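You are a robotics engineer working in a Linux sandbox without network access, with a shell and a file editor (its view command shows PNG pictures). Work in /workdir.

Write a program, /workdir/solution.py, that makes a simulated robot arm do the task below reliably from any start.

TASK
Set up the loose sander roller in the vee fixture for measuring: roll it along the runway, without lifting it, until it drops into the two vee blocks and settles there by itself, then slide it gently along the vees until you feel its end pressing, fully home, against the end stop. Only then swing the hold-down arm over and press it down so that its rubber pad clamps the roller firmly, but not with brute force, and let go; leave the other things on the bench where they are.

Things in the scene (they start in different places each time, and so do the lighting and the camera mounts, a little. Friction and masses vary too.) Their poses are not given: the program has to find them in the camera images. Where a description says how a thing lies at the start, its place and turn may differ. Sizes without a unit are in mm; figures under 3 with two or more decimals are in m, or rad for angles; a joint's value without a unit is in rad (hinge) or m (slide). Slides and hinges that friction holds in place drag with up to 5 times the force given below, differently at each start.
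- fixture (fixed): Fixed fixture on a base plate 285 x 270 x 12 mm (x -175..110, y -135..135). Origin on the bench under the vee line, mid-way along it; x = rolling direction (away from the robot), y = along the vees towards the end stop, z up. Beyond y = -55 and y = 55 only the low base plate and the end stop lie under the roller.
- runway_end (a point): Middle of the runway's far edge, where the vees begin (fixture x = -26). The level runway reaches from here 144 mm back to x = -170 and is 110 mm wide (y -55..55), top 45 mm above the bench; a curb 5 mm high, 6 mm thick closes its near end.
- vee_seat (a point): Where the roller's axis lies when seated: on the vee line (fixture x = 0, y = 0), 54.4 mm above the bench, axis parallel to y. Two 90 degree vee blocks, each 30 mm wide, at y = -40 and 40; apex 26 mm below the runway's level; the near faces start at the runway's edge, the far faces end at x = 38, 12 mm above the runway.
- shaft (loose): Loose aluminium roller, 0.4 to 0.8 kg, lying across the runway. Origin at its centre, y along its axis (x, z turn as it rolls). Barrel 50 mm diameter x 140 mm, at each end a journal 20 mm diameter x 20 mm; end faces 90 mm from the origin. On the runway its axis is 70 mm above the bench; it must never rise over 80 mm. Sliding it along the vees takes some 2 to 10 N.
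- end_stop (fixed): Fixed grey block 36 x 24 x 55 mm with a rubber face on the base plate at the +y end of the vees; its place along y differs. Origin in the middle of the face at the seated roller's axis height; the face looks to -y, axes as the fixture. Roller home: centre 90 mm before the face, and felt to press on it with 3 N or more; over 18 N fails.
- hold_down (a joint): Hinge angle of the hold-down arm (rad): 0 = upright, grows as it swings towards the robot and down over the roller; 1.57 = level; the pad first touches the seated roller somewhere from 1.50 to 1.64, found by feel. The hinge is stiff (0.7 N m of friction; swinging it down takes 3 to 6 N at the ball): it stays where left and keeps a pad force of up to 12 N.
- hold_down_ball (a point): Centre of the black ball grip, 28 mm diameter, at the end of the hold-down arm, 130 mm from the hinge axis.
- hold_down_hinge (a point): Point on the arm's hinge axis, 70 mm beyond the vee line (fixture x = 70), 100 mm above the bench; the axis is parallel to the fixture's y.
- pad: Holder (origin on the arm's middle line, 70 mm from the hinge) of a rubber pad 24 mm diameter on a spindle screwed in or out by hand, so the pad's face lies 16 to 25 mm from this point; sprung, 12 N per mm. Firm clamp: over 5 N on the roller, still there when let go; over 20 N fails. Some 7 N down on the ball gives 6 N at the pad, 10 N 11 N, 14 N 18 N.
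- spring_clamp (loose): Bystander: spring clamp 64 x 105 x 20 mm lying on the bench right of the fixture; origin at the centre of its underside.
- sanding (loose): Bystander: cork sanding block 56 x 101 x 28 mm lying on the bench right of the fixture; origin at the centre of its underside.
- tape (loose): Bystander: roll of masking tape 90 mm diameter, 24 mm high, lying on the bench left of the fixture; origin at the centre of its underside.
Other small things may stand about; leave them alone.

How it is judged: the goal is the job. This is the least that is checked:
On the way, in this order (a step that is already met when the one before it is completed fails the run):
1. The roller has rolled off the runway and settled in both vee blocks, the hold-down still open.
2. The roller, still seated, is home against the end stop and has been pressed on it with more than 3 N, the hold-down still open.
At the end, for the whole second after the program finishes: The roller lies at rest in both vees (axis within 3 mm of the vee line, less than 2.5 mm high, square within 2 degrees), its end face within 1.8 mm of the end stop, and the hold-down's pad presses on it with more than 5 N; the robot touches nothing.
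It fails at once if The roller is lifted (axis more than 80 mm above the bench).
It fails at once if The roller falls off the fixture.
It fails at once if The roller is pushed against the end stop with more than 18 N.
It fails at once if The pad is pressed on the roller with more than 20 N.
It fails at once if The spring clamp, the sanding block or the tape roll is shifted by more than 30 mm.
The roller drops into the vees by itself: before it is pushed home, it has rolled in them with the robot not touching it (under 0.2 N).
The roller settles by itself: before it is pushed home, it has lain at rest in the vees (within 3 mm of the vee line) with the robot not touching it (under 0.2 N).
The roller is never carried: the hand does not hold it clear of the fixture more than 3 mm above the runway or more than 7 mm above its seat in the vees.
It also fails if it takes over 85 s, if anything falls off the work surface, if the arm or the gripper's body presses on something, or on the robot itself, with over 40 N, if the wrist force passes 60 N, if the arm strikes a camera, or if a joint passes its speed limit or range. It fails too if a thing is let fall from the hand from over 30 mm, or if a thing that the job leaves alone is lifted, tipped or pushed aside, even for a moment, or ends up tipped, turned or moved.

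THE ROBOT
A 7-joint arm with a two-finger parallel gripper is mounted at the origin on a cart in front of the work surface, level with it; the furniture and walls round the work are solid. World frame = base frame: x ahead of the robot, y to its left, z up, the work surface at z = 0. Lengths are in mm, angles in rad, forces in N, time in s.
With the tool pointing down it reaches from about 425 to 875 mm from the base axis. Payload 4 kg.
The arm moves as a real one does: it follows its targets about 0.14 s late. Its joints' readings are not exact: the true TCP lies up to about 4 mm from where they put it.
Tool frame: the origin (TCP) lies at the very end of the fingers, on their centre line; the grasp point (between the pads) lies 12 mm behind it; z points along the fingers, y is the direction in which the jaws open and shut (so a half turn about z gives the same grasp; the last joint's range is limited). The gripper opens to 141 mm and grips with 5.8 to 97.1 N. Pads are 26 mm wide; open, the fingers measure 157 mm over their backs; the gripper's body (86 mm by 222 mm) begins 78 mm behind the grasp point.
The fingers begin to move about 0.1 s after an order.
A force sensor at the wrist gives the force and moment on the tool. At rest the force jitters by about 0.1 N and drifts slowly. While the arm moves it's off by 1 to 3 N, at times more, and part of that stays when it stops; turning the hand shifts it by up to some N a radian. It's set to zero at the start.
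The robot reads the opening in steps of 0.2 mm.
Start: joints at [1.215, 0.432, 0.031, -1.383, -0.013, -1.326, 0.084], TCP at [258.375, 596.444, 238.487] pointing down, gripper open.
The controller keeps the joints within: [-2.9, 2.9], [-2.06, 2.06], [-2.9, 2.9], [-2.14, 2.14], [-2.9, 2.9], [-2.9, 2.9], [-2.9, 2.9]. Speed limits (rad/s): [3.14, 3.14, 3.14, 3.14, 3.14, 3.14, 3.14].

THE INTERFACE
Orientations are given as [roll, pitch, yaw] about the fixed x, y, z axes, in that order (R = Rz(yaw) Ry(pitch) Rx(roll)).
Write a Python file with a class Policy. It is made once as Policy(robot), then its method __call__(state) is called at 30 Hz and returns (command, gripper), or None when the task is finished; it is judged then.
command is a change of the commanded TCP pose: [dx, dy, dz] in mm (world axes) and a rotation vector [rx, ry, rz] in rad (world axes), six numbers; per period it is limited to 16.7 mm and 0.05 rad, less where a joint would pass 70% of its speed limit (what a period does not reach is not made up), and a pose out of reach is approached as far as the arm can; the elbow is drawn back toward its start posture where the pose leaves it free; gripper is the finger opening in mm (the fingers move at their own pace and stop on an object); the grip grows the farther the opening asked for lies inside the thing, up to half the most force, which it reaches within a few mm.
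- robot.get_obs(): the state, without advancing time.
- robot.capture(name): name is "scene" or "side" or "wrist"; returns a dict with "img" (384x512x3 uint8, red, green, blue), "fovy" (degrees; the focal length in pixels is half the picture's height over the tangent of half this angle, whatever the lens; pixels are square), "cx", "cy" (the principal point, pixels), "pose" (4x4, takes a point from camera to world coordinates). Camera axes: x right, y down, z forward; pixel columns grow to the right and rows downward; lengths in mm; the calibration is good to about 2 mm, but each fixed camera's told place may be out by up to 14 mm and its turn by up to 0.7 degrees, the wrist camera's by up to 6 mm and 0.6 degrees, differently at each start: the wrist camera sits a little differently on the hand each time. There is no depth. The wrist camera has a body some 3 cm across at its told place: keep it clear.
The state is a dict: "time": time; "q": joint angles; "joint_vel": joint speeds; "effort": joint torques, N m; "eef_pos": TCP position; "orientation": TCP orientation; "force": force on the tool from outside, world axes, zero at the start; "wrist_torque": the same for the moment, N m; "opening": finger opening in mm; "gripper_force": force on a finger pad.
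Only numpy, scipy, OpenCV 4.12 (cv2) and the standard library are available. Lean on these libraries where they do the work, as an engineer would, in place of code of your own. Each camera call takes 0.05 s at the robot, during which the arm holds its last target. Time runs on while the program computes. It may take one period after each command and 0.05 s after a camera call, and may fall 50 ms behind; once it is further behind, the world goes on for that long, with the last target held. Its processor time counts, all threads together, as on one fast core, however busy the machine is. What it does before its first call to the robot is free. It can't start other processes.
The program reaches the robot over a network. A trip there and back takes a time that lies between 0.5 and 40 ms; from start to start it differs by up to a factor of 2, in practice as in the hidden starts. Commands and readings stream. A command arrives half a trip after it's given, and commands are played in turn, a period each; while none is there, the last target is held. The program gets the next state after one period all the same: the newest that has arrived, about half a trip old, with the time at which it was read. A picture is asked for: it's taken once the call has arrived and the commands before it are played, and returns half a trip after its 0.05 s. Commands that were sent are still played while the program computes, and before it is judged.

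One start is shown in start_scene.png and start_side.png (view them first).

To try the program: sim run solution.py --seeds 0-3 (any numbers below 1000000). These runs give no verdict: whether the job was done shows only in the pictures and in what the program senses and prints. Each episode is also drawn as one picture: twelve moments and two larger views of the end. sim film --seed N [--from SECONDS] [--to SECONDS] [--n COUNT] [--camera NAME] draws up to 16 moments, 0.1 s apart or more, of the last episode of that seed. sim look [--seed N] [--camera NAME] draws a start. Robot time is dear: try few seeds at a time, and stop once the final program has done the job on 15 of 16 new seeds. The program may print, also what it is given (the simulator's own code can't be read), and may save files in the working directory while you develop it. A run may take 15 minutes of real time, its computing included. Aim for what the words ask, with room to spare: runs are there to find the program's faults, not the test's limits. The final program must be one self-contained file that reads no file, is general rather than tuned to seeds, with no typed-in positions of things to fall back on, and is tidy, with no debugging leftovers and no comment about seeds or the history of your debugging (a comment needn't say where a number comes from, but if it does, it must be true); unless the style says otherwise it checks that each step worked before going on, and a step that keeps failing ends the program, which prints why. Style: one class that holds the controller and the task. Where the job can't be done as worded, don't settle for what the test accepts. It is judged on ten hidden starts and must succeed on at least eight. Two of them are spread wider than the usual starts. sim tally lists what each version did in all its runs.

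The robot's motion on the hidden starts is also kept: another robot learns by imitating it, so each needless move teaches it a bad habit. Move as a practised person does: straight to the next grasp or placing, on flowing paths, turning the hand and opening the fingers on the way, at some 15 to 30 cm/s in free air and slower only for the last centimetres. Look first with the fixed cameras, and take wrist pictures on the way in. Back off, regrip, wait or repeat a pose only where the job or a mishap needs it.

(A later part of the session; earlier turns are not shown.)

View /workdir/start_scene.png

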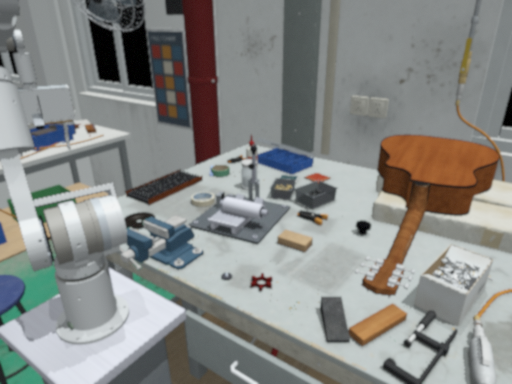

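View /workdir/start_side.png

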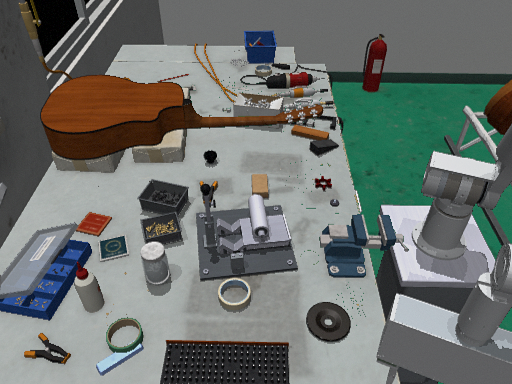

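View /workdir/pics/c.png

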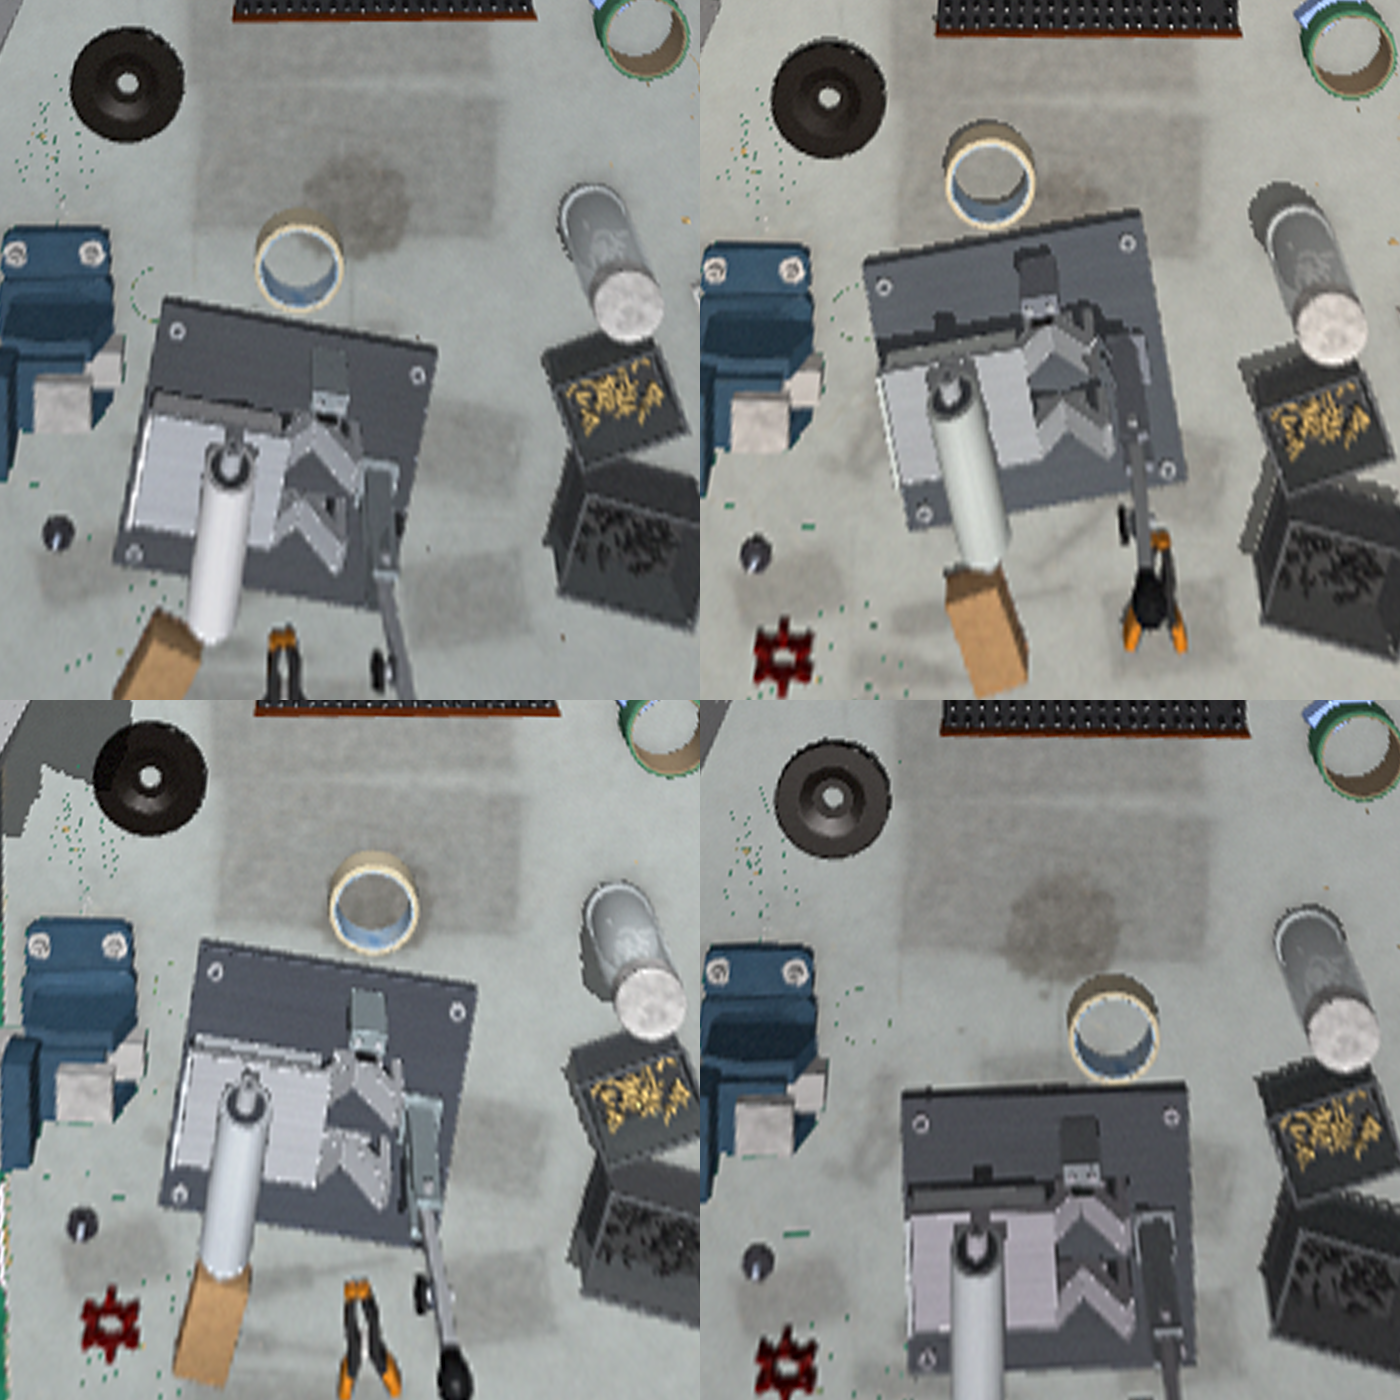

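```bash
cd /workdir; cat > dev/probe1.py <<'E'
import numpy as np, pickle, time, os
from scipy.spatial.transform import Rotation as Rot
class Policy:
    def __init__(s, robot):
        s.r=robot; s.g=s.run(); s.log=[]; s.pics=[]; s.grip=141
    def snap(s,*ns):
        for n in ns:
            c=s.r.capture(n); c['name']=n; c['st']=s.r.get_obs(); c['before']=s.st; s.pics.append(c)
    def move(s,p,R,T,shots=()):
        p0,R0=s.p.copy(),s.R; w=(R*R0.inv()).as_rotvec(); n=int(T*30)
        for i in range(1,n+1):
            u=i/n; u=u*u*(3-2*u)
            if i in shots: s.snap('wrist')
            yield p0+(np.array(p)-p0)*u, Rot.from_rotvec(w*u)*R0
    def wait(s,T):
        for i in range(int(T*30)): yield s.p,s.R
    def run(s):
        D=lambda yaw,tilt=0: Rot.from_euler('z',yaw)*Rot.from_euler('y',-tilt)*Rot.from_euler('x',np.pi)
        s.snap('side','scene','wrist')
        yield from s.move([480,-50,240],D(-.18),2.8,(55,65,75))
        yield from s.wait(.6); s.snap('wrist','side','scene')
        s.grip=70
        yield from s.move([450,-50,160],D(-.18),.8)
        yield from s.wait(.6); s.snap('wrist','side','scene')
        s.grip=0
        yield from s.move([420,-45,130],D(-.18),.8)
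        yield from s.wait(.6); s.snap('wrist','side','scene')
        yield from s.move([420,-45,130],D(-.18,.3),.8)
        yield from s.wait(.6); s.snap('wrist','side','scene')
        yield from s.move([560,-190,130],D(-.18),1.2)
        yield from s.wait(.6); s.snap('wrist','side','scene')
    def __call__(s, st):
        s.st=st
        if not s.log:
            s.p=np.array(st['eef_pos']); s.R=Rot.from_euler('xyz',st['orientation'])
        try: p,R=next(s.g)
        except StopIteration:
            pickle.dump((s.log,s.pics),open('/workdir/data/probe1.pkl','wb')); return None
        c=np.r_[p-s.p,(R*s.R.inv()).as_rotvec()]; s.p,s.R=p,R
        s.log.append(dict(st,cmd=p,cmdR=R.as_matrix(),grip=s.grip))
        return c,s.grip
E
sim run dev/probe1.py --seeds 0
cat > dev/v1.py <<'E'
import pickle,cv2,numpy as np
log,pics=pickle.load(open('data/probe1.pkl','rb'))
w=[c['img'][:,:,::-1] for c in pics if c['name']=='wrist']
cv2.imwrite('pics/c.png',np.vstack([np.hstack(w[i:i+3]) for i in (0,3,6)]))
w=[c['img'][:,:,::-1] for c in pics if c['name']=='side'][1:]+[c['img'][:,:,::-1] for c in pics if c['name']=='scene'][1:5]
cv2.imwrite('pics/d.png',np.vstack([np.hstack(w[i:i+3]) for i in (0,3,6)]))
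E
python3 dev/v1.py
```

View /workdir/pics/c.png

View /workdir/pics/d.png

```text
seed 0: ran (12.25 s)
  peaks (forces smoothed over 0.04 s; joint_speed as a share of its limit): {'wrist_N': 6.59, 'joint_speed': 0.68}
seed 0 drawn, picture: /workdir/pics/film_5_0.png
1 run
```

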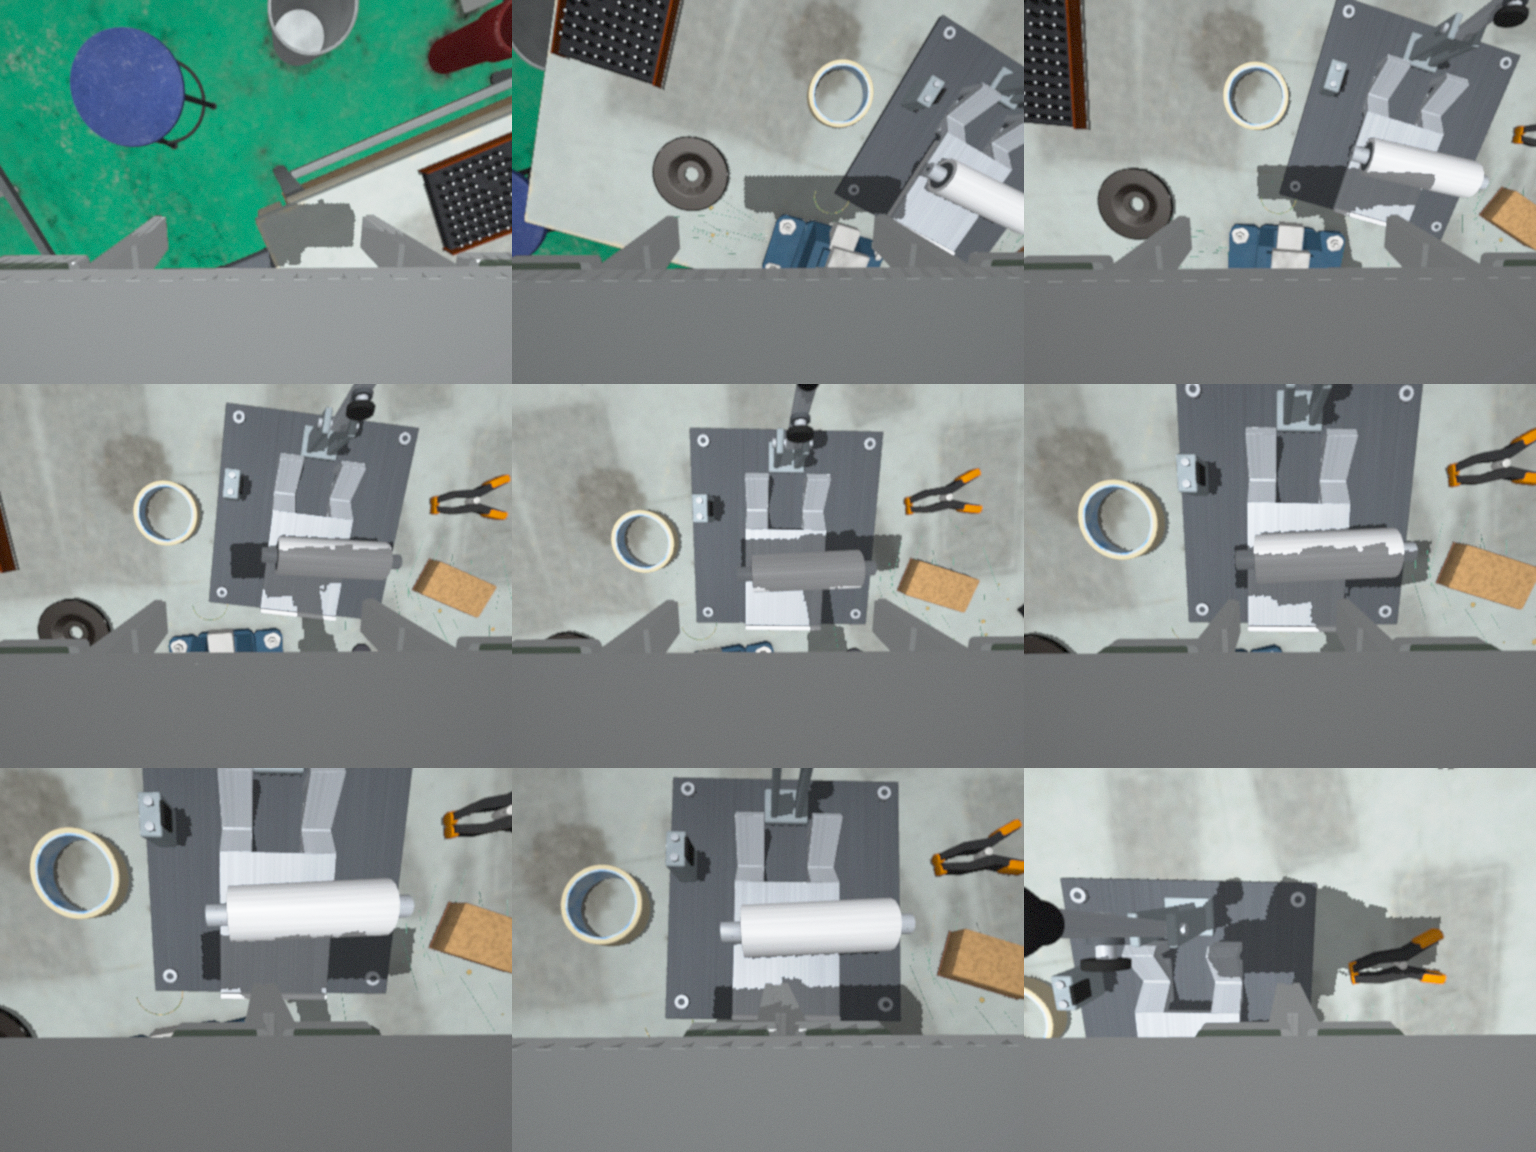

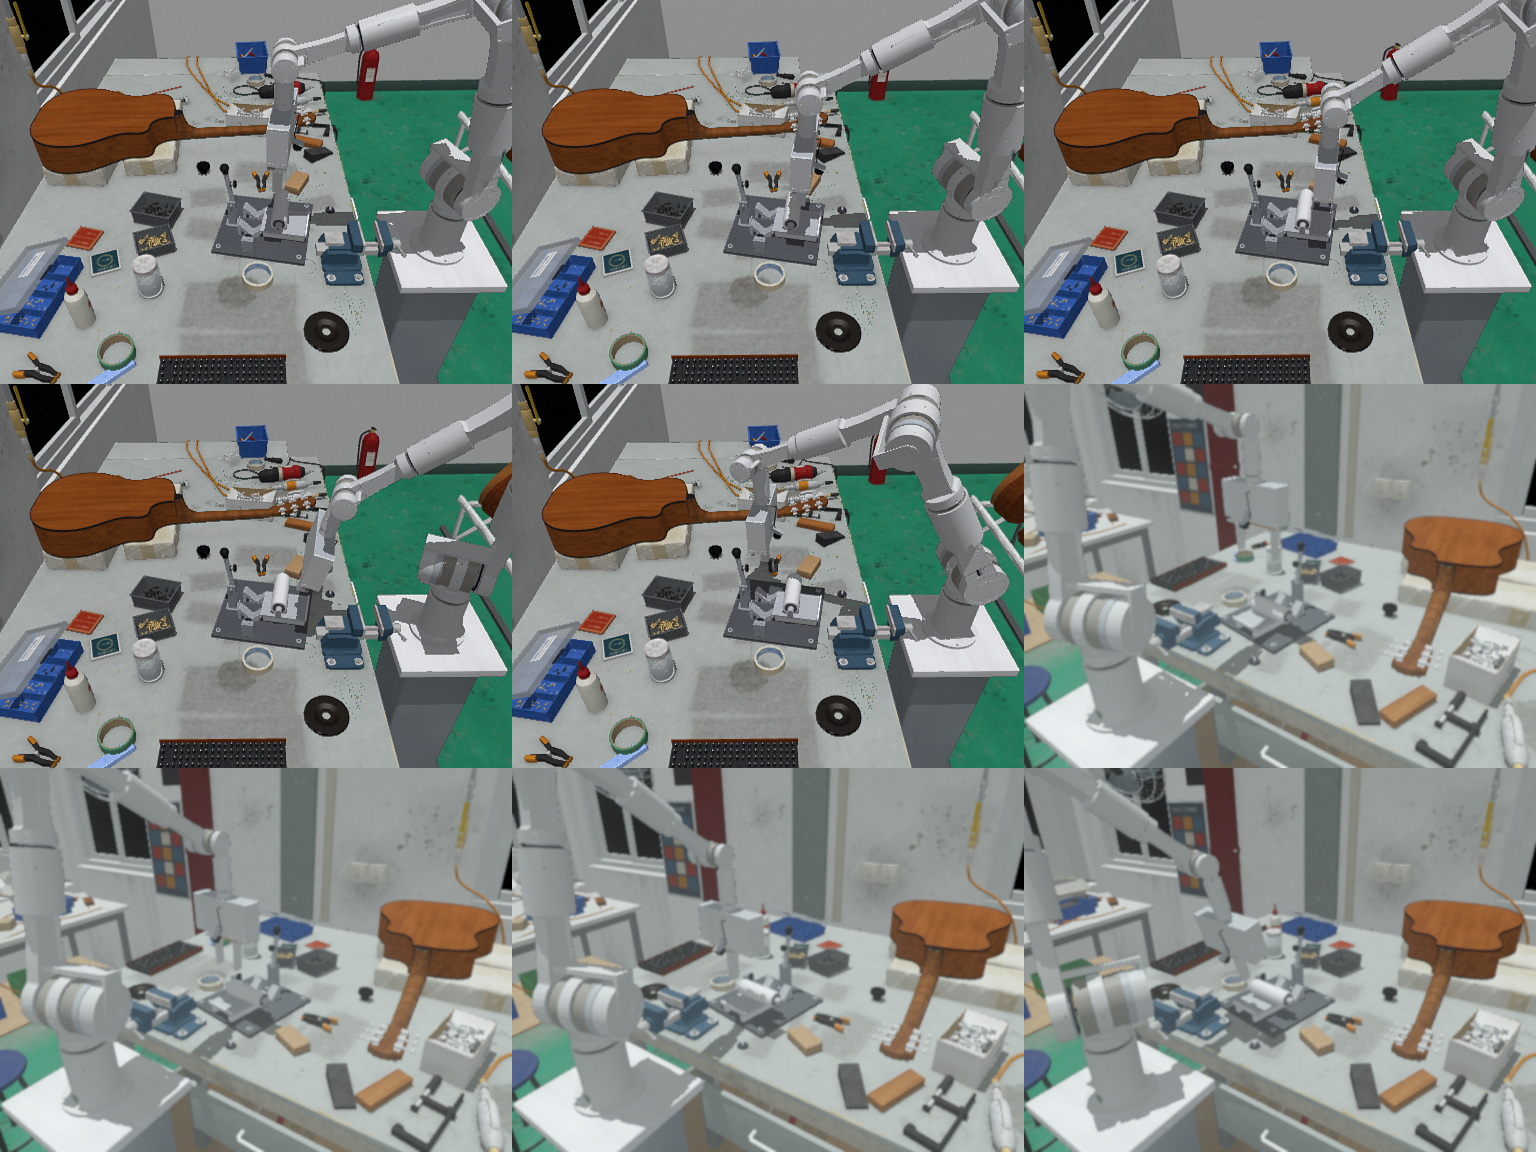

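```bash
cd /workdir; cat > dev/v2.py <<'E'
import pickle,cv2,numpy as np
from scipy.spatial.transform import Rotation as Rot
np.set_printoptions(precision=2,suppress=True,linewidth=200)
log,pics=pickle.load(open('data/probe1.pkl','rb'))
for l in log[::4]:
    print('%.3f'%l['time'],l['cmd'],l['eef_pos']-l['cmd'],l['force'],l['q'],l['opening'],l['grip'])
for c in pics:
    if c['name']=='wrist':
        st=c['st'];T=np.eye(4);T[:3,:3]=Rot.from_euler('xyz',st['orientation']).as_matrix();T[:3,3]=st['eef_pos']
        print(c['before']['time'],st['time'],(np.linalg.inv(T)@c['pose'])[:3].ravel(), c.keys())
w=[c['img'][:,:,::-1] for c in pics if c['name']=='wrist']
cv2.imwrite('pics/c.png',np.vstack([cv2.resize(w[i][190:280,56:456],None,fx=4,fy=4,interpolation=cv2.INTER_CUBIC) for i in (0,4,5,8)]))
s=[c['img'][:,:,::-1] for c in pics if c['name']=='scene']
cv2.imwrite('pics/d.png',np.hstack([cv2.resize(s[i][70:240,170:300],None,fx=4,fy=4,interpolation=cv2.INTER_CUBIC) for i in (1,2,3)]))
E
python3 dev/v2.py
```

View /workdir/pics/c.png

View /workdir/pics/film_5_0.png

```text
0.000 [256.69 596.53 238.1 ] [-0.09  0.27 -0.  ] [0. 0. 0.] [ 1.21  0.43  0.03 -1.38 -0.01 -1.33  0.09] 140.42 141
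0.342 [258.87 590.2  238.12] [-2.27  6.64  0.13] [-0.21  0.04 -0.15] [ 1.21  0.43  0.03 -1.38 -0.01 -1.33  0.09] 140.42 141
0.475 [263.74 576.12 238.16] [-6.   20.31  2.06] [ 1.16  2.8  -0.79] [ 1.21  0.43  0.03 -1.39 -0.01 -1.32  0.09] 140.42 141
0.608 [270.99 555.12 238.23] [-11.06  29.76   1.52] [-1.45  1.13 -0.01] [ 1.21  0.41  0.02 -1.41 -0.01 -1.31  0.09] 140.42 141
0.742 [280.34 528.05 238.3 ] [-11.53  36.24   1.04] [-1.93 -0.01 -0.25] [ 1.2   0.39 -0.   -1.45 -0.   -1.3   0.11] 140.42 141
0.875 [291.5  495.74 238.4 ] [-13.31  43.29   1.04] [-0.44  0.43 -0.77] [ 1.19  0.36 -0.02 -1.49  0.01 -1.29  0.12] 140.42 141
1.008 [304.18 459.03 238.51] [-15.21  49.73   1.21] [ 0.6   0.97 -0.59] [ 1.18  0.32 -0.05 -1.55  0.02 -1.27  0.14] 140.42 141
1.142 [318.09 418.75 238.63] [-16.83  55.     1.36] [0.28 1.16 0.08] [ 1.16  0.28 -0.08 -1.6   0.02 -1.26  0.16] 140.42 141
1.275 [332.94 375.76 238.75] [-17.98  59.08   1.51] [-0.71  0.28 -0.07] [ 1.13  0.24 -0.12 -1.65  0.03 -1.25  0.18] 140.42 141
1.408 [348.44 330.88 238.88] [-18.78  62.     1.64] [-0.19  1.48 -0.89] [ 1.1   0.2  -0.15 -1.7   0.03 -1.24  0.2 ] 140.42 141
1.542 [364.31 284.95 239.02] [-19.22  63.75   1.7 ] [-0.2   1.34 -0.23] [ 1.06  0.17 -0.19 -1.75  0.03 -1.23  0.21] 140.42 141
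1.675 [380.24 238.81 239.15] [-19.42  64.4    1.69] [ 0.18 -0.87 -0.16] [ 1.02  0.14 -0.24 -1.78  0.03 -1.22  0.22] 140.42 141
1.808 [395.96 193.3  239.29] [-19.37  64.07   1.66] [-0.02  0.6  -1.12] [ 0.96  0.11 -0.28 -1.81  0.03 -1.22  0.22] 140.42 141
1.942 [411.18 149.25 239.42] [-18.69  62.34   1.66] [ 2.28 -0.48 -0.59] [ 0.9   0.1  -0.32 -1.83  0.03 -1.22  0.21] 140.42 141
2.150 [425.59 107.52 239.54] [-9.78 34.62  2.1 ] [ 1.81 -3.87 -2.19] [ 0.8   0.1  -0.38 -1.83  0.03 -1.21  0.2 ] 140.42 141
2.283 [438.92  68.92 239.65] [-18.22  54.62   1.17] [-1.74  9.26  0.47] [ 0.76  0.1  -0.39 -1.83  0.04 -1.22  0.18] 140.42 141
2.417 [450.88  34.3  239.75] [-18.22  49.2    0.78] [ 1.06 -0.37 -0.05] [ 0.69  0.11 -0.42 -1.82  0.05 -1.22  0.16] 140.42 141
2.625 [461.17   4.51 239.84] [-14.17  32.22   1.07] [-0.7  -2.86 -0.27] [ 0.6   0.14 -0.45 -1.8   0.06 -1.22  0.13] 140.42 141
2.758 [469.51 -19.63 239.91] [-11.4   38.36   0.57] [ 2.26  0.45 -1.74] [ 0.55  0.16 -0.45 -1.78  0.07 -1.22  0.12] 140.42 141
2.967 [475.6  -37.27 239.96] [-5.73 14.56  0.99] [ 1.29 -2.47  0.43] [ 0.47  0.18 -0.46 -1.75  0.08 -1.22  0.1 ] 140.42 141
3.100 [479.17 -47.58 239.99] [-5.8  18.61  0.68] [0.92 4.03 0.34] [ 0.44  0.19 -0.46 -1.74  0.09 -1.23  0.1 ] 140.42 141
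3.233 [480. -50. 240.] [0.03 5.08 0.71] [ 1.86 -1.4  -0.37] [ 0.4   0.21 -0.45 -1.73  0.09 -1.22  0.09] 140.42 141
3.367 [480. -50. 240.] [ 1.01 -0.38  0.3 ] [ 0.66 -1.47 -0.37] [ 0.38  0.21 -0.44 -1.73  0.09 -1.23  0.1 ] 140.42 141
3.500 [480. -50. 240.] [ 2.19  0.3  -0.4 ] [ 0.64 -0.47 -0.02] [ 0.36  0.21 -0.42 -1.73  0.09 -1.23  0.1 ] 140.42 141
3.633 [480. -50. 240.] [ 3.27  0.26 -0.12] [ 0.31 -1.06 -0.97] [ 0.35  0.21 -0.41 -1.73  0.08 -1.23  0.1 ] 140.42 141
3.767 [480. -50. 240.] [3.69 0.03 0.8 ] [ 0.71 -0.95 -0.22] [ 0.34  0.2  -0.39 -1.73  0.08 -1.23  0.11] 140.42 141
4.117 [478.71 -50.   236.56] [ 3.36 -0.3   3.95] [ 0.74 -0.9  -0.08] [ 0.32  0.19 -0.37 -1.73  0.07 -1.23  0.11] 140.42 70
4.250 [473.83 -50.   223.55] [ 6.9  -0.29 15.  ] [ 1.18 -1.33  1.01] [ 0.32  0.19 -0.36 -1.74  0.07 -1.22  0.11] 134.756 70
4.383 [466.87 -50.   204.99] [10.42 -0.34 23.78] [-0.13 -0.37  0.32] [ 0.31  0.19 -0.35 -1.76  0.06 -1.2   0.12] 117.056 70
4.517 [459.49 -50.   185.31] [11.57 -0.29 26.89] [ 1.04 -0.86 -0.43] [ 0.3   0.19 -0.34 -1.8   0.06 -1.16  0.12] 98.176 70
4.650 [453.36 -50.   168.97] [10.4  -0.35 24.84] [ 1.31 -1.02 -0.63] [ 0.29  0.19 -0.33 -1.85  0.06 -1.11  0.12] 79.29599999999999 70
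4.783 [450.15 -50.   160.41] [ 6.3  -0.7  17.14] [ 0.26 -1.44 -0.66] [ 0.29  0.19 -0.33 -1.89  0.06 -1.07  0.12] 70.56400000000001 70
4.917 [450. -50. 160.] [ 1.79 -0.89  5.7 ] [ 0.94 -0.87 -0.64] [ 0.28  0.19 -0.32 -1.91  0.06 -1.04  0.11] 70.092 70
5.050 [450. -50. 160.] [ 1.44 -0.66  1.81] [ 0.71 -1.09 -0.21] [ 0.28  0.2  -0.32 -1.92  0.07 -1.03  0.11] 70.092 70
5.183 [450. -50. 160.] [ 1.73 -0.32  0.93] [ 0.56 -1.33 -0.07] [ 0.28  0.2  -0.31 -1.92  0.07 -1.03  0.11] 70.092 70
5.317 [450. -50. 160.] [1.77 0.03 0.45] [ 0.78 -1.09 -0.27] [ 0.27  0.2  -0.31 -1.92  0.07 -1.03  0.11] 70.092 70
5.450 [449.85 -49.97 159.85] [1.83 0.06 0.18] [ 0.65 -1.07  0.12] [ 0.27  0.2  -0.31 -1.92  0.06 -1.03  0.12] 70.092 0
5.808 [446.64 -49.44 156.64] [ 4.97 -0.87  2.86] [ 1.02 -0.84  0.12] [ 0.27  0.2  -0.3  -1.93  0.06 -1.03  0.12] 69.856 0
5.942 [440.51 -48.42 150.51] [10.13 -1.67  6.74] [ 1.49 -1.1   0.23] [ 0.27  0.19 -0.3  -1.93  0.06 -1.02  0.12] 55.696 0
6.075 [433.13 -47.19 143.13] [12.18 -2.63  9.42] [ 0.91 -0.32  0.16] [ 0.27  0.19 -0.3  -1.95  0.06 -1.01  0.12] 37.052 0
6.208 [426.17 -46.03 136.17] [11.73 -3.08  9.82] [ 0.42 -1.56  0.19] [ 0.27  0.18 -0.3  -1.98  0.06 -0.99  0.13] 18.172 0
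6.342 [421.29 -45.21 131.29] [ 9.28 -1.87  7.73] [ 0.53 -1.12  0.05] [ 0.27  0.18 -0.3  -2.    0.06 -0.97  0.13] 2.124 0
6.475 [420. -45. 130.] [ 3.65 -0.11  3.43] [-0.89 -0.63  0.57] [ 0.28  0.18 -0.3  -2.02  0.06 -0.96  0.13] 0.472 0
6.608 [420. -45. 130.] [1.71 0.87 0.83] [ 0.54 -0.79 -0.33] [ 0.28  0.17 -0.3  -2.03  0.06 -0.95  0.13] 0.472 0
6.742 [420. -45. 130.] [1.81 1.01 0.48] [ 0.73 -0.57 -0.04] [ 0.29  0.17 -0.3  -2.03  0.06 -0.95  0.13] 0.472 0
6.875 [420. -45. 130.] [1.84 0.71 0.4 ] [ 0.6  -0.72 -0.12] [ 0.29  0.17 -0.3  -2.03  0.06 -0.95  0.13] 0.472 0
7.008 [420. -45. 130.] [1.86 0.6  0.41] [ 0.58 -0.66 -0.04] [ 0.29  0.17 -0.3  -2.03  0.06 -0.94  0.13] 0.472 0
7.367 [420. -45. 130.] [ 1.79 -0.21  0.4 ] [ 0.76 -0.47 -0.17] [ 0.28  0.17 -0.3  -2.03  0.06 -0.94  0.13] 0.472 0
7.500 [420. -45. 130.] [ 2.33 -1.29  0.27] [ 1.22 -0.46  0.14] [ 0.29  0.17 -0.3  -2.04  0.05 -0.93  0.14] 0.472 0
7.633 [420. -45. 130.] [ 2.83 -2.42  0.37] [ 1.21 -0.56 -0.31] [ 0.3   0.15 -0.31 -2.06  0.04 -0.89  0.15] 0.472 0
7.767 [420. -45. 130.] [ 1.28 -2.37  0.45] [ 0.89 -0.69  0.16] [ 0.38  0.12 -0.37 -2.11  0.02 -0.82  0.18] 0.472 0
7.900 [420. -45. 130.] [ 0.62 -1.5   0.49] [ 0.82 -0.48  1.07] [ 0.6   0.12 -0.58 -2.13  0.04 -0.75  0.19] 0.472 0
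8.033 [420. -45. 130.] [-0.71  1.52 -2.19] [ 0.8  -1.38 -0.21] [ 0.88  0.17 -0.85 -2.14  0.14 -0.69  0.12] 0.472 0
8.167 [420. -45. 130.] [-1.3   2.18 -3.01] [-0.25 -1.06 -0.  ] [ 1.07  0.26 -1.07 -2.14  0.29 -0.66  0.  ] 0.472 0
8.300 [420. -45. 130.] [ 0.17  1.98 -1.15] [ 0.73 -0.98  0.43] [ 1.12  0.29 -1.14 -2.14  0.35 -0.65 -0.05] 0.472 0
8.433 [420. -45. 130.] [ 0.6   1.49 -0.85] [ 0.36 -1.2   0.37] [ 1.13  0.29 -1.15 -2.14  0.36 -0.65 -0.05] 0.472 0
8.567 [420. -45. 130.] [ 0.61  0.89 -1.  ] [ 0.91 -0.84  0.16] [ 1.13  0.3  -1.15 -2.14  0.36 -0.65 -0.06] 0.472 0
8.700 [420.32 -45.33 130.  ] [ 0.3   1.07 -1.15] [ 0.75 -0.95  0.2 ] [ 1.13  0.3  -1.15 -2.14  0.36 -0.65 -0.06] 0.472 0
9.050 [427.35 -52.61 130.  ] [-6.8   7.08 -1.36] [ 0.15 -0.65  0.6 ] [ 1.12  0.3  -1.15 -2.14  0.36 -0.65 -0.06] 0.472 0
9.183 [441.88 -67.66 130.  ] [-17.92  16.34  -1.93] [-0.05 -0.64  0.34] [ 1.07  0.3  -1.12 -2.12  0.37 -0.66 -0.08] 0.472 0
9.317 [461.58 -88.07 130.  ] [-26.    24.97  -1.67] [ 0.19 -0.19 -0.19] [ 0.93  0.32 -1.04 -2.08  0.38 -0.7  -0.14] 0.472 0
9.450 [ 484.17 -111.46  130.  ] [-30.74  30.21  -1.24] [ 0.55 -0.46  1.13] [ 0.77  0.36 -0.96 -2.01  0.41 -0.77 -0.22] 0.472 0
9.583 [ 507.34 -135.46  130.  ] [-32.26  31.91  -1.07] [ 1.23 -0.77  0.18] [ 0.61  0.42 -0.88 -1.92  0.42 -0.85 -0.29] 0.472 0
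9.717 [ 528.77 -157.66  130.  ] [-30.41  30.68  -1.22] [-0.08 -0.99 -0.81] [ 0.47  0.47 -0.81 -1.82  0.43 -0.93 -0.33] 0.472 0
9.850 [ 546.18 -175.69  130.  ] [-25.61  25.67  -1.52] [ 0.85 -0.95  0.65] [ 0.35  0.53 -0.74 -1.72  0.41 -1.01 -0.35] 0.472 0
9.983 [ 557.25 -187.15  130.  ] [-18.51  14.13  -1.94] [-0.19  0.32 -1.07] [ 0.25  0.57 -0.69 -1.63  0.4  -1.07 -0.36] 0.472 0
10.117 [ 560. -190.  130.] [-6.95  1.56 -2.25] [ 2.56 -1.33 -1.25] [ 0.18  0.6  -0.64 -1.57  0.37 -1.11 -0.36] 0.472 0
10.250 [ 560. -190.  130.] [-1.66 -4.35 -2.31] [ 0.26 -1.25  0.57] [ 0.15  0.61 -0.61 -1.54  0.35 -1.13 -0.34] 0.472 0
10.383 [ 560. -190.  130.] [-0.53 -2.24 -4.34] [ 0.74 -0.76 -0.78] [ 0.13  0.6  -0.58 -1.54  0.33 -1.14 -0.33] 0.472 0
10.517 [ 560. -190.  130.] [ 1.33 -0.36 -2.22] [ 0.54 -0.92 -0.25] [ 0.12  0.59 -0.55 -1.54  0.32 -1.14 -0.32] 0.472 0
10.650 [ 560. -190.  130.] [ 2.43  0.88 -0.84] [ 1.09 -1.19  0.24] [ 0.11  0.58 -0.53 -1.54  0.3  -1.14 -0.3 ] 0.472 0
0.0 0.2083 [   0.     -0.98   -0.22   66.43    1.      0.     -0.     -5.18    0.     -0.22    0.98 -195.99] dict_keys(['img', 'fovy', 'cx', 'cy', 'pose', 'name', 'st', 'before'])
2.0083 2.0833 [   0.03   -0.98   -0.22   65.05    1.      0.03    0.01  -24.92    0.     -0.22    0.98 -195.99] dict_keys(['img', 'fovy', 'cx', 'cy', 'pose', 'name', 'st', 'before'])
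2.4167 2.4917 [   0.03   -0.98   -0.22   62.35    1.      0.03    0.01  -21.92    0.     -0.22    0.98 -195.98] dict_keys(['img', 'fovy', 'cx', 'cy', 'pose', 'name', 'st', 'before'])
2.825 2.9 [   0.02   -0.98   -0.22   62.31    1.      0.02    0.    -16.99    0.     -0.22    0.98 -196.  ] dict_keys(['img', 'fovy', 'cx', 'cy', 'pose', 'name', 'st', 'before'])
3.8333 3.9083 [   0.     -0.98   -0.22   66.67    1.      0.     -0.     -5.31    0.     -0.22    0.98 -196.08] dict_keys(['img', 'fovy', 'cx', 'cy', 'pose', 'name', 'st', 'before'])
5.45 5.5333 [   0.     -0.98   -0.22   66.39    1.      0.     -0.     -5.21    0.     -0.22    0.98 -196.16] dict_keys(['img', 'fovy', 'cx', 'cy', 'pose', 'name', 'st', 'before'])
7.075 7.15 [   0.     -0.98   -0.22   66.43    1.      0.     -0.     -5.36    0.     -0.22    0.98 -196.  ] dict_keys(['img', 'fovy', 'cx', 'cy', 'pose', 'name', 'st', 'before'])
8.7 8.775 [   0.     -0.98   -0.22   66.44    1.      0.     -0.     -5.19    0.     -0.22    0.98 -196.03] dict_keys(['img', 'fovy', 'cx', 'cy', 'pose', 'name', 'st', 'before'])
10.7167 10.8 [   0.     -0.98   -0.22   66.59    1.      0.     -0.     -4.95    0.     -0.22    0.98 -196.02] dict_keys(['img', 'fovy', 'cx', 'cy', 'pose', 'name', 'st', 'before'])
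```

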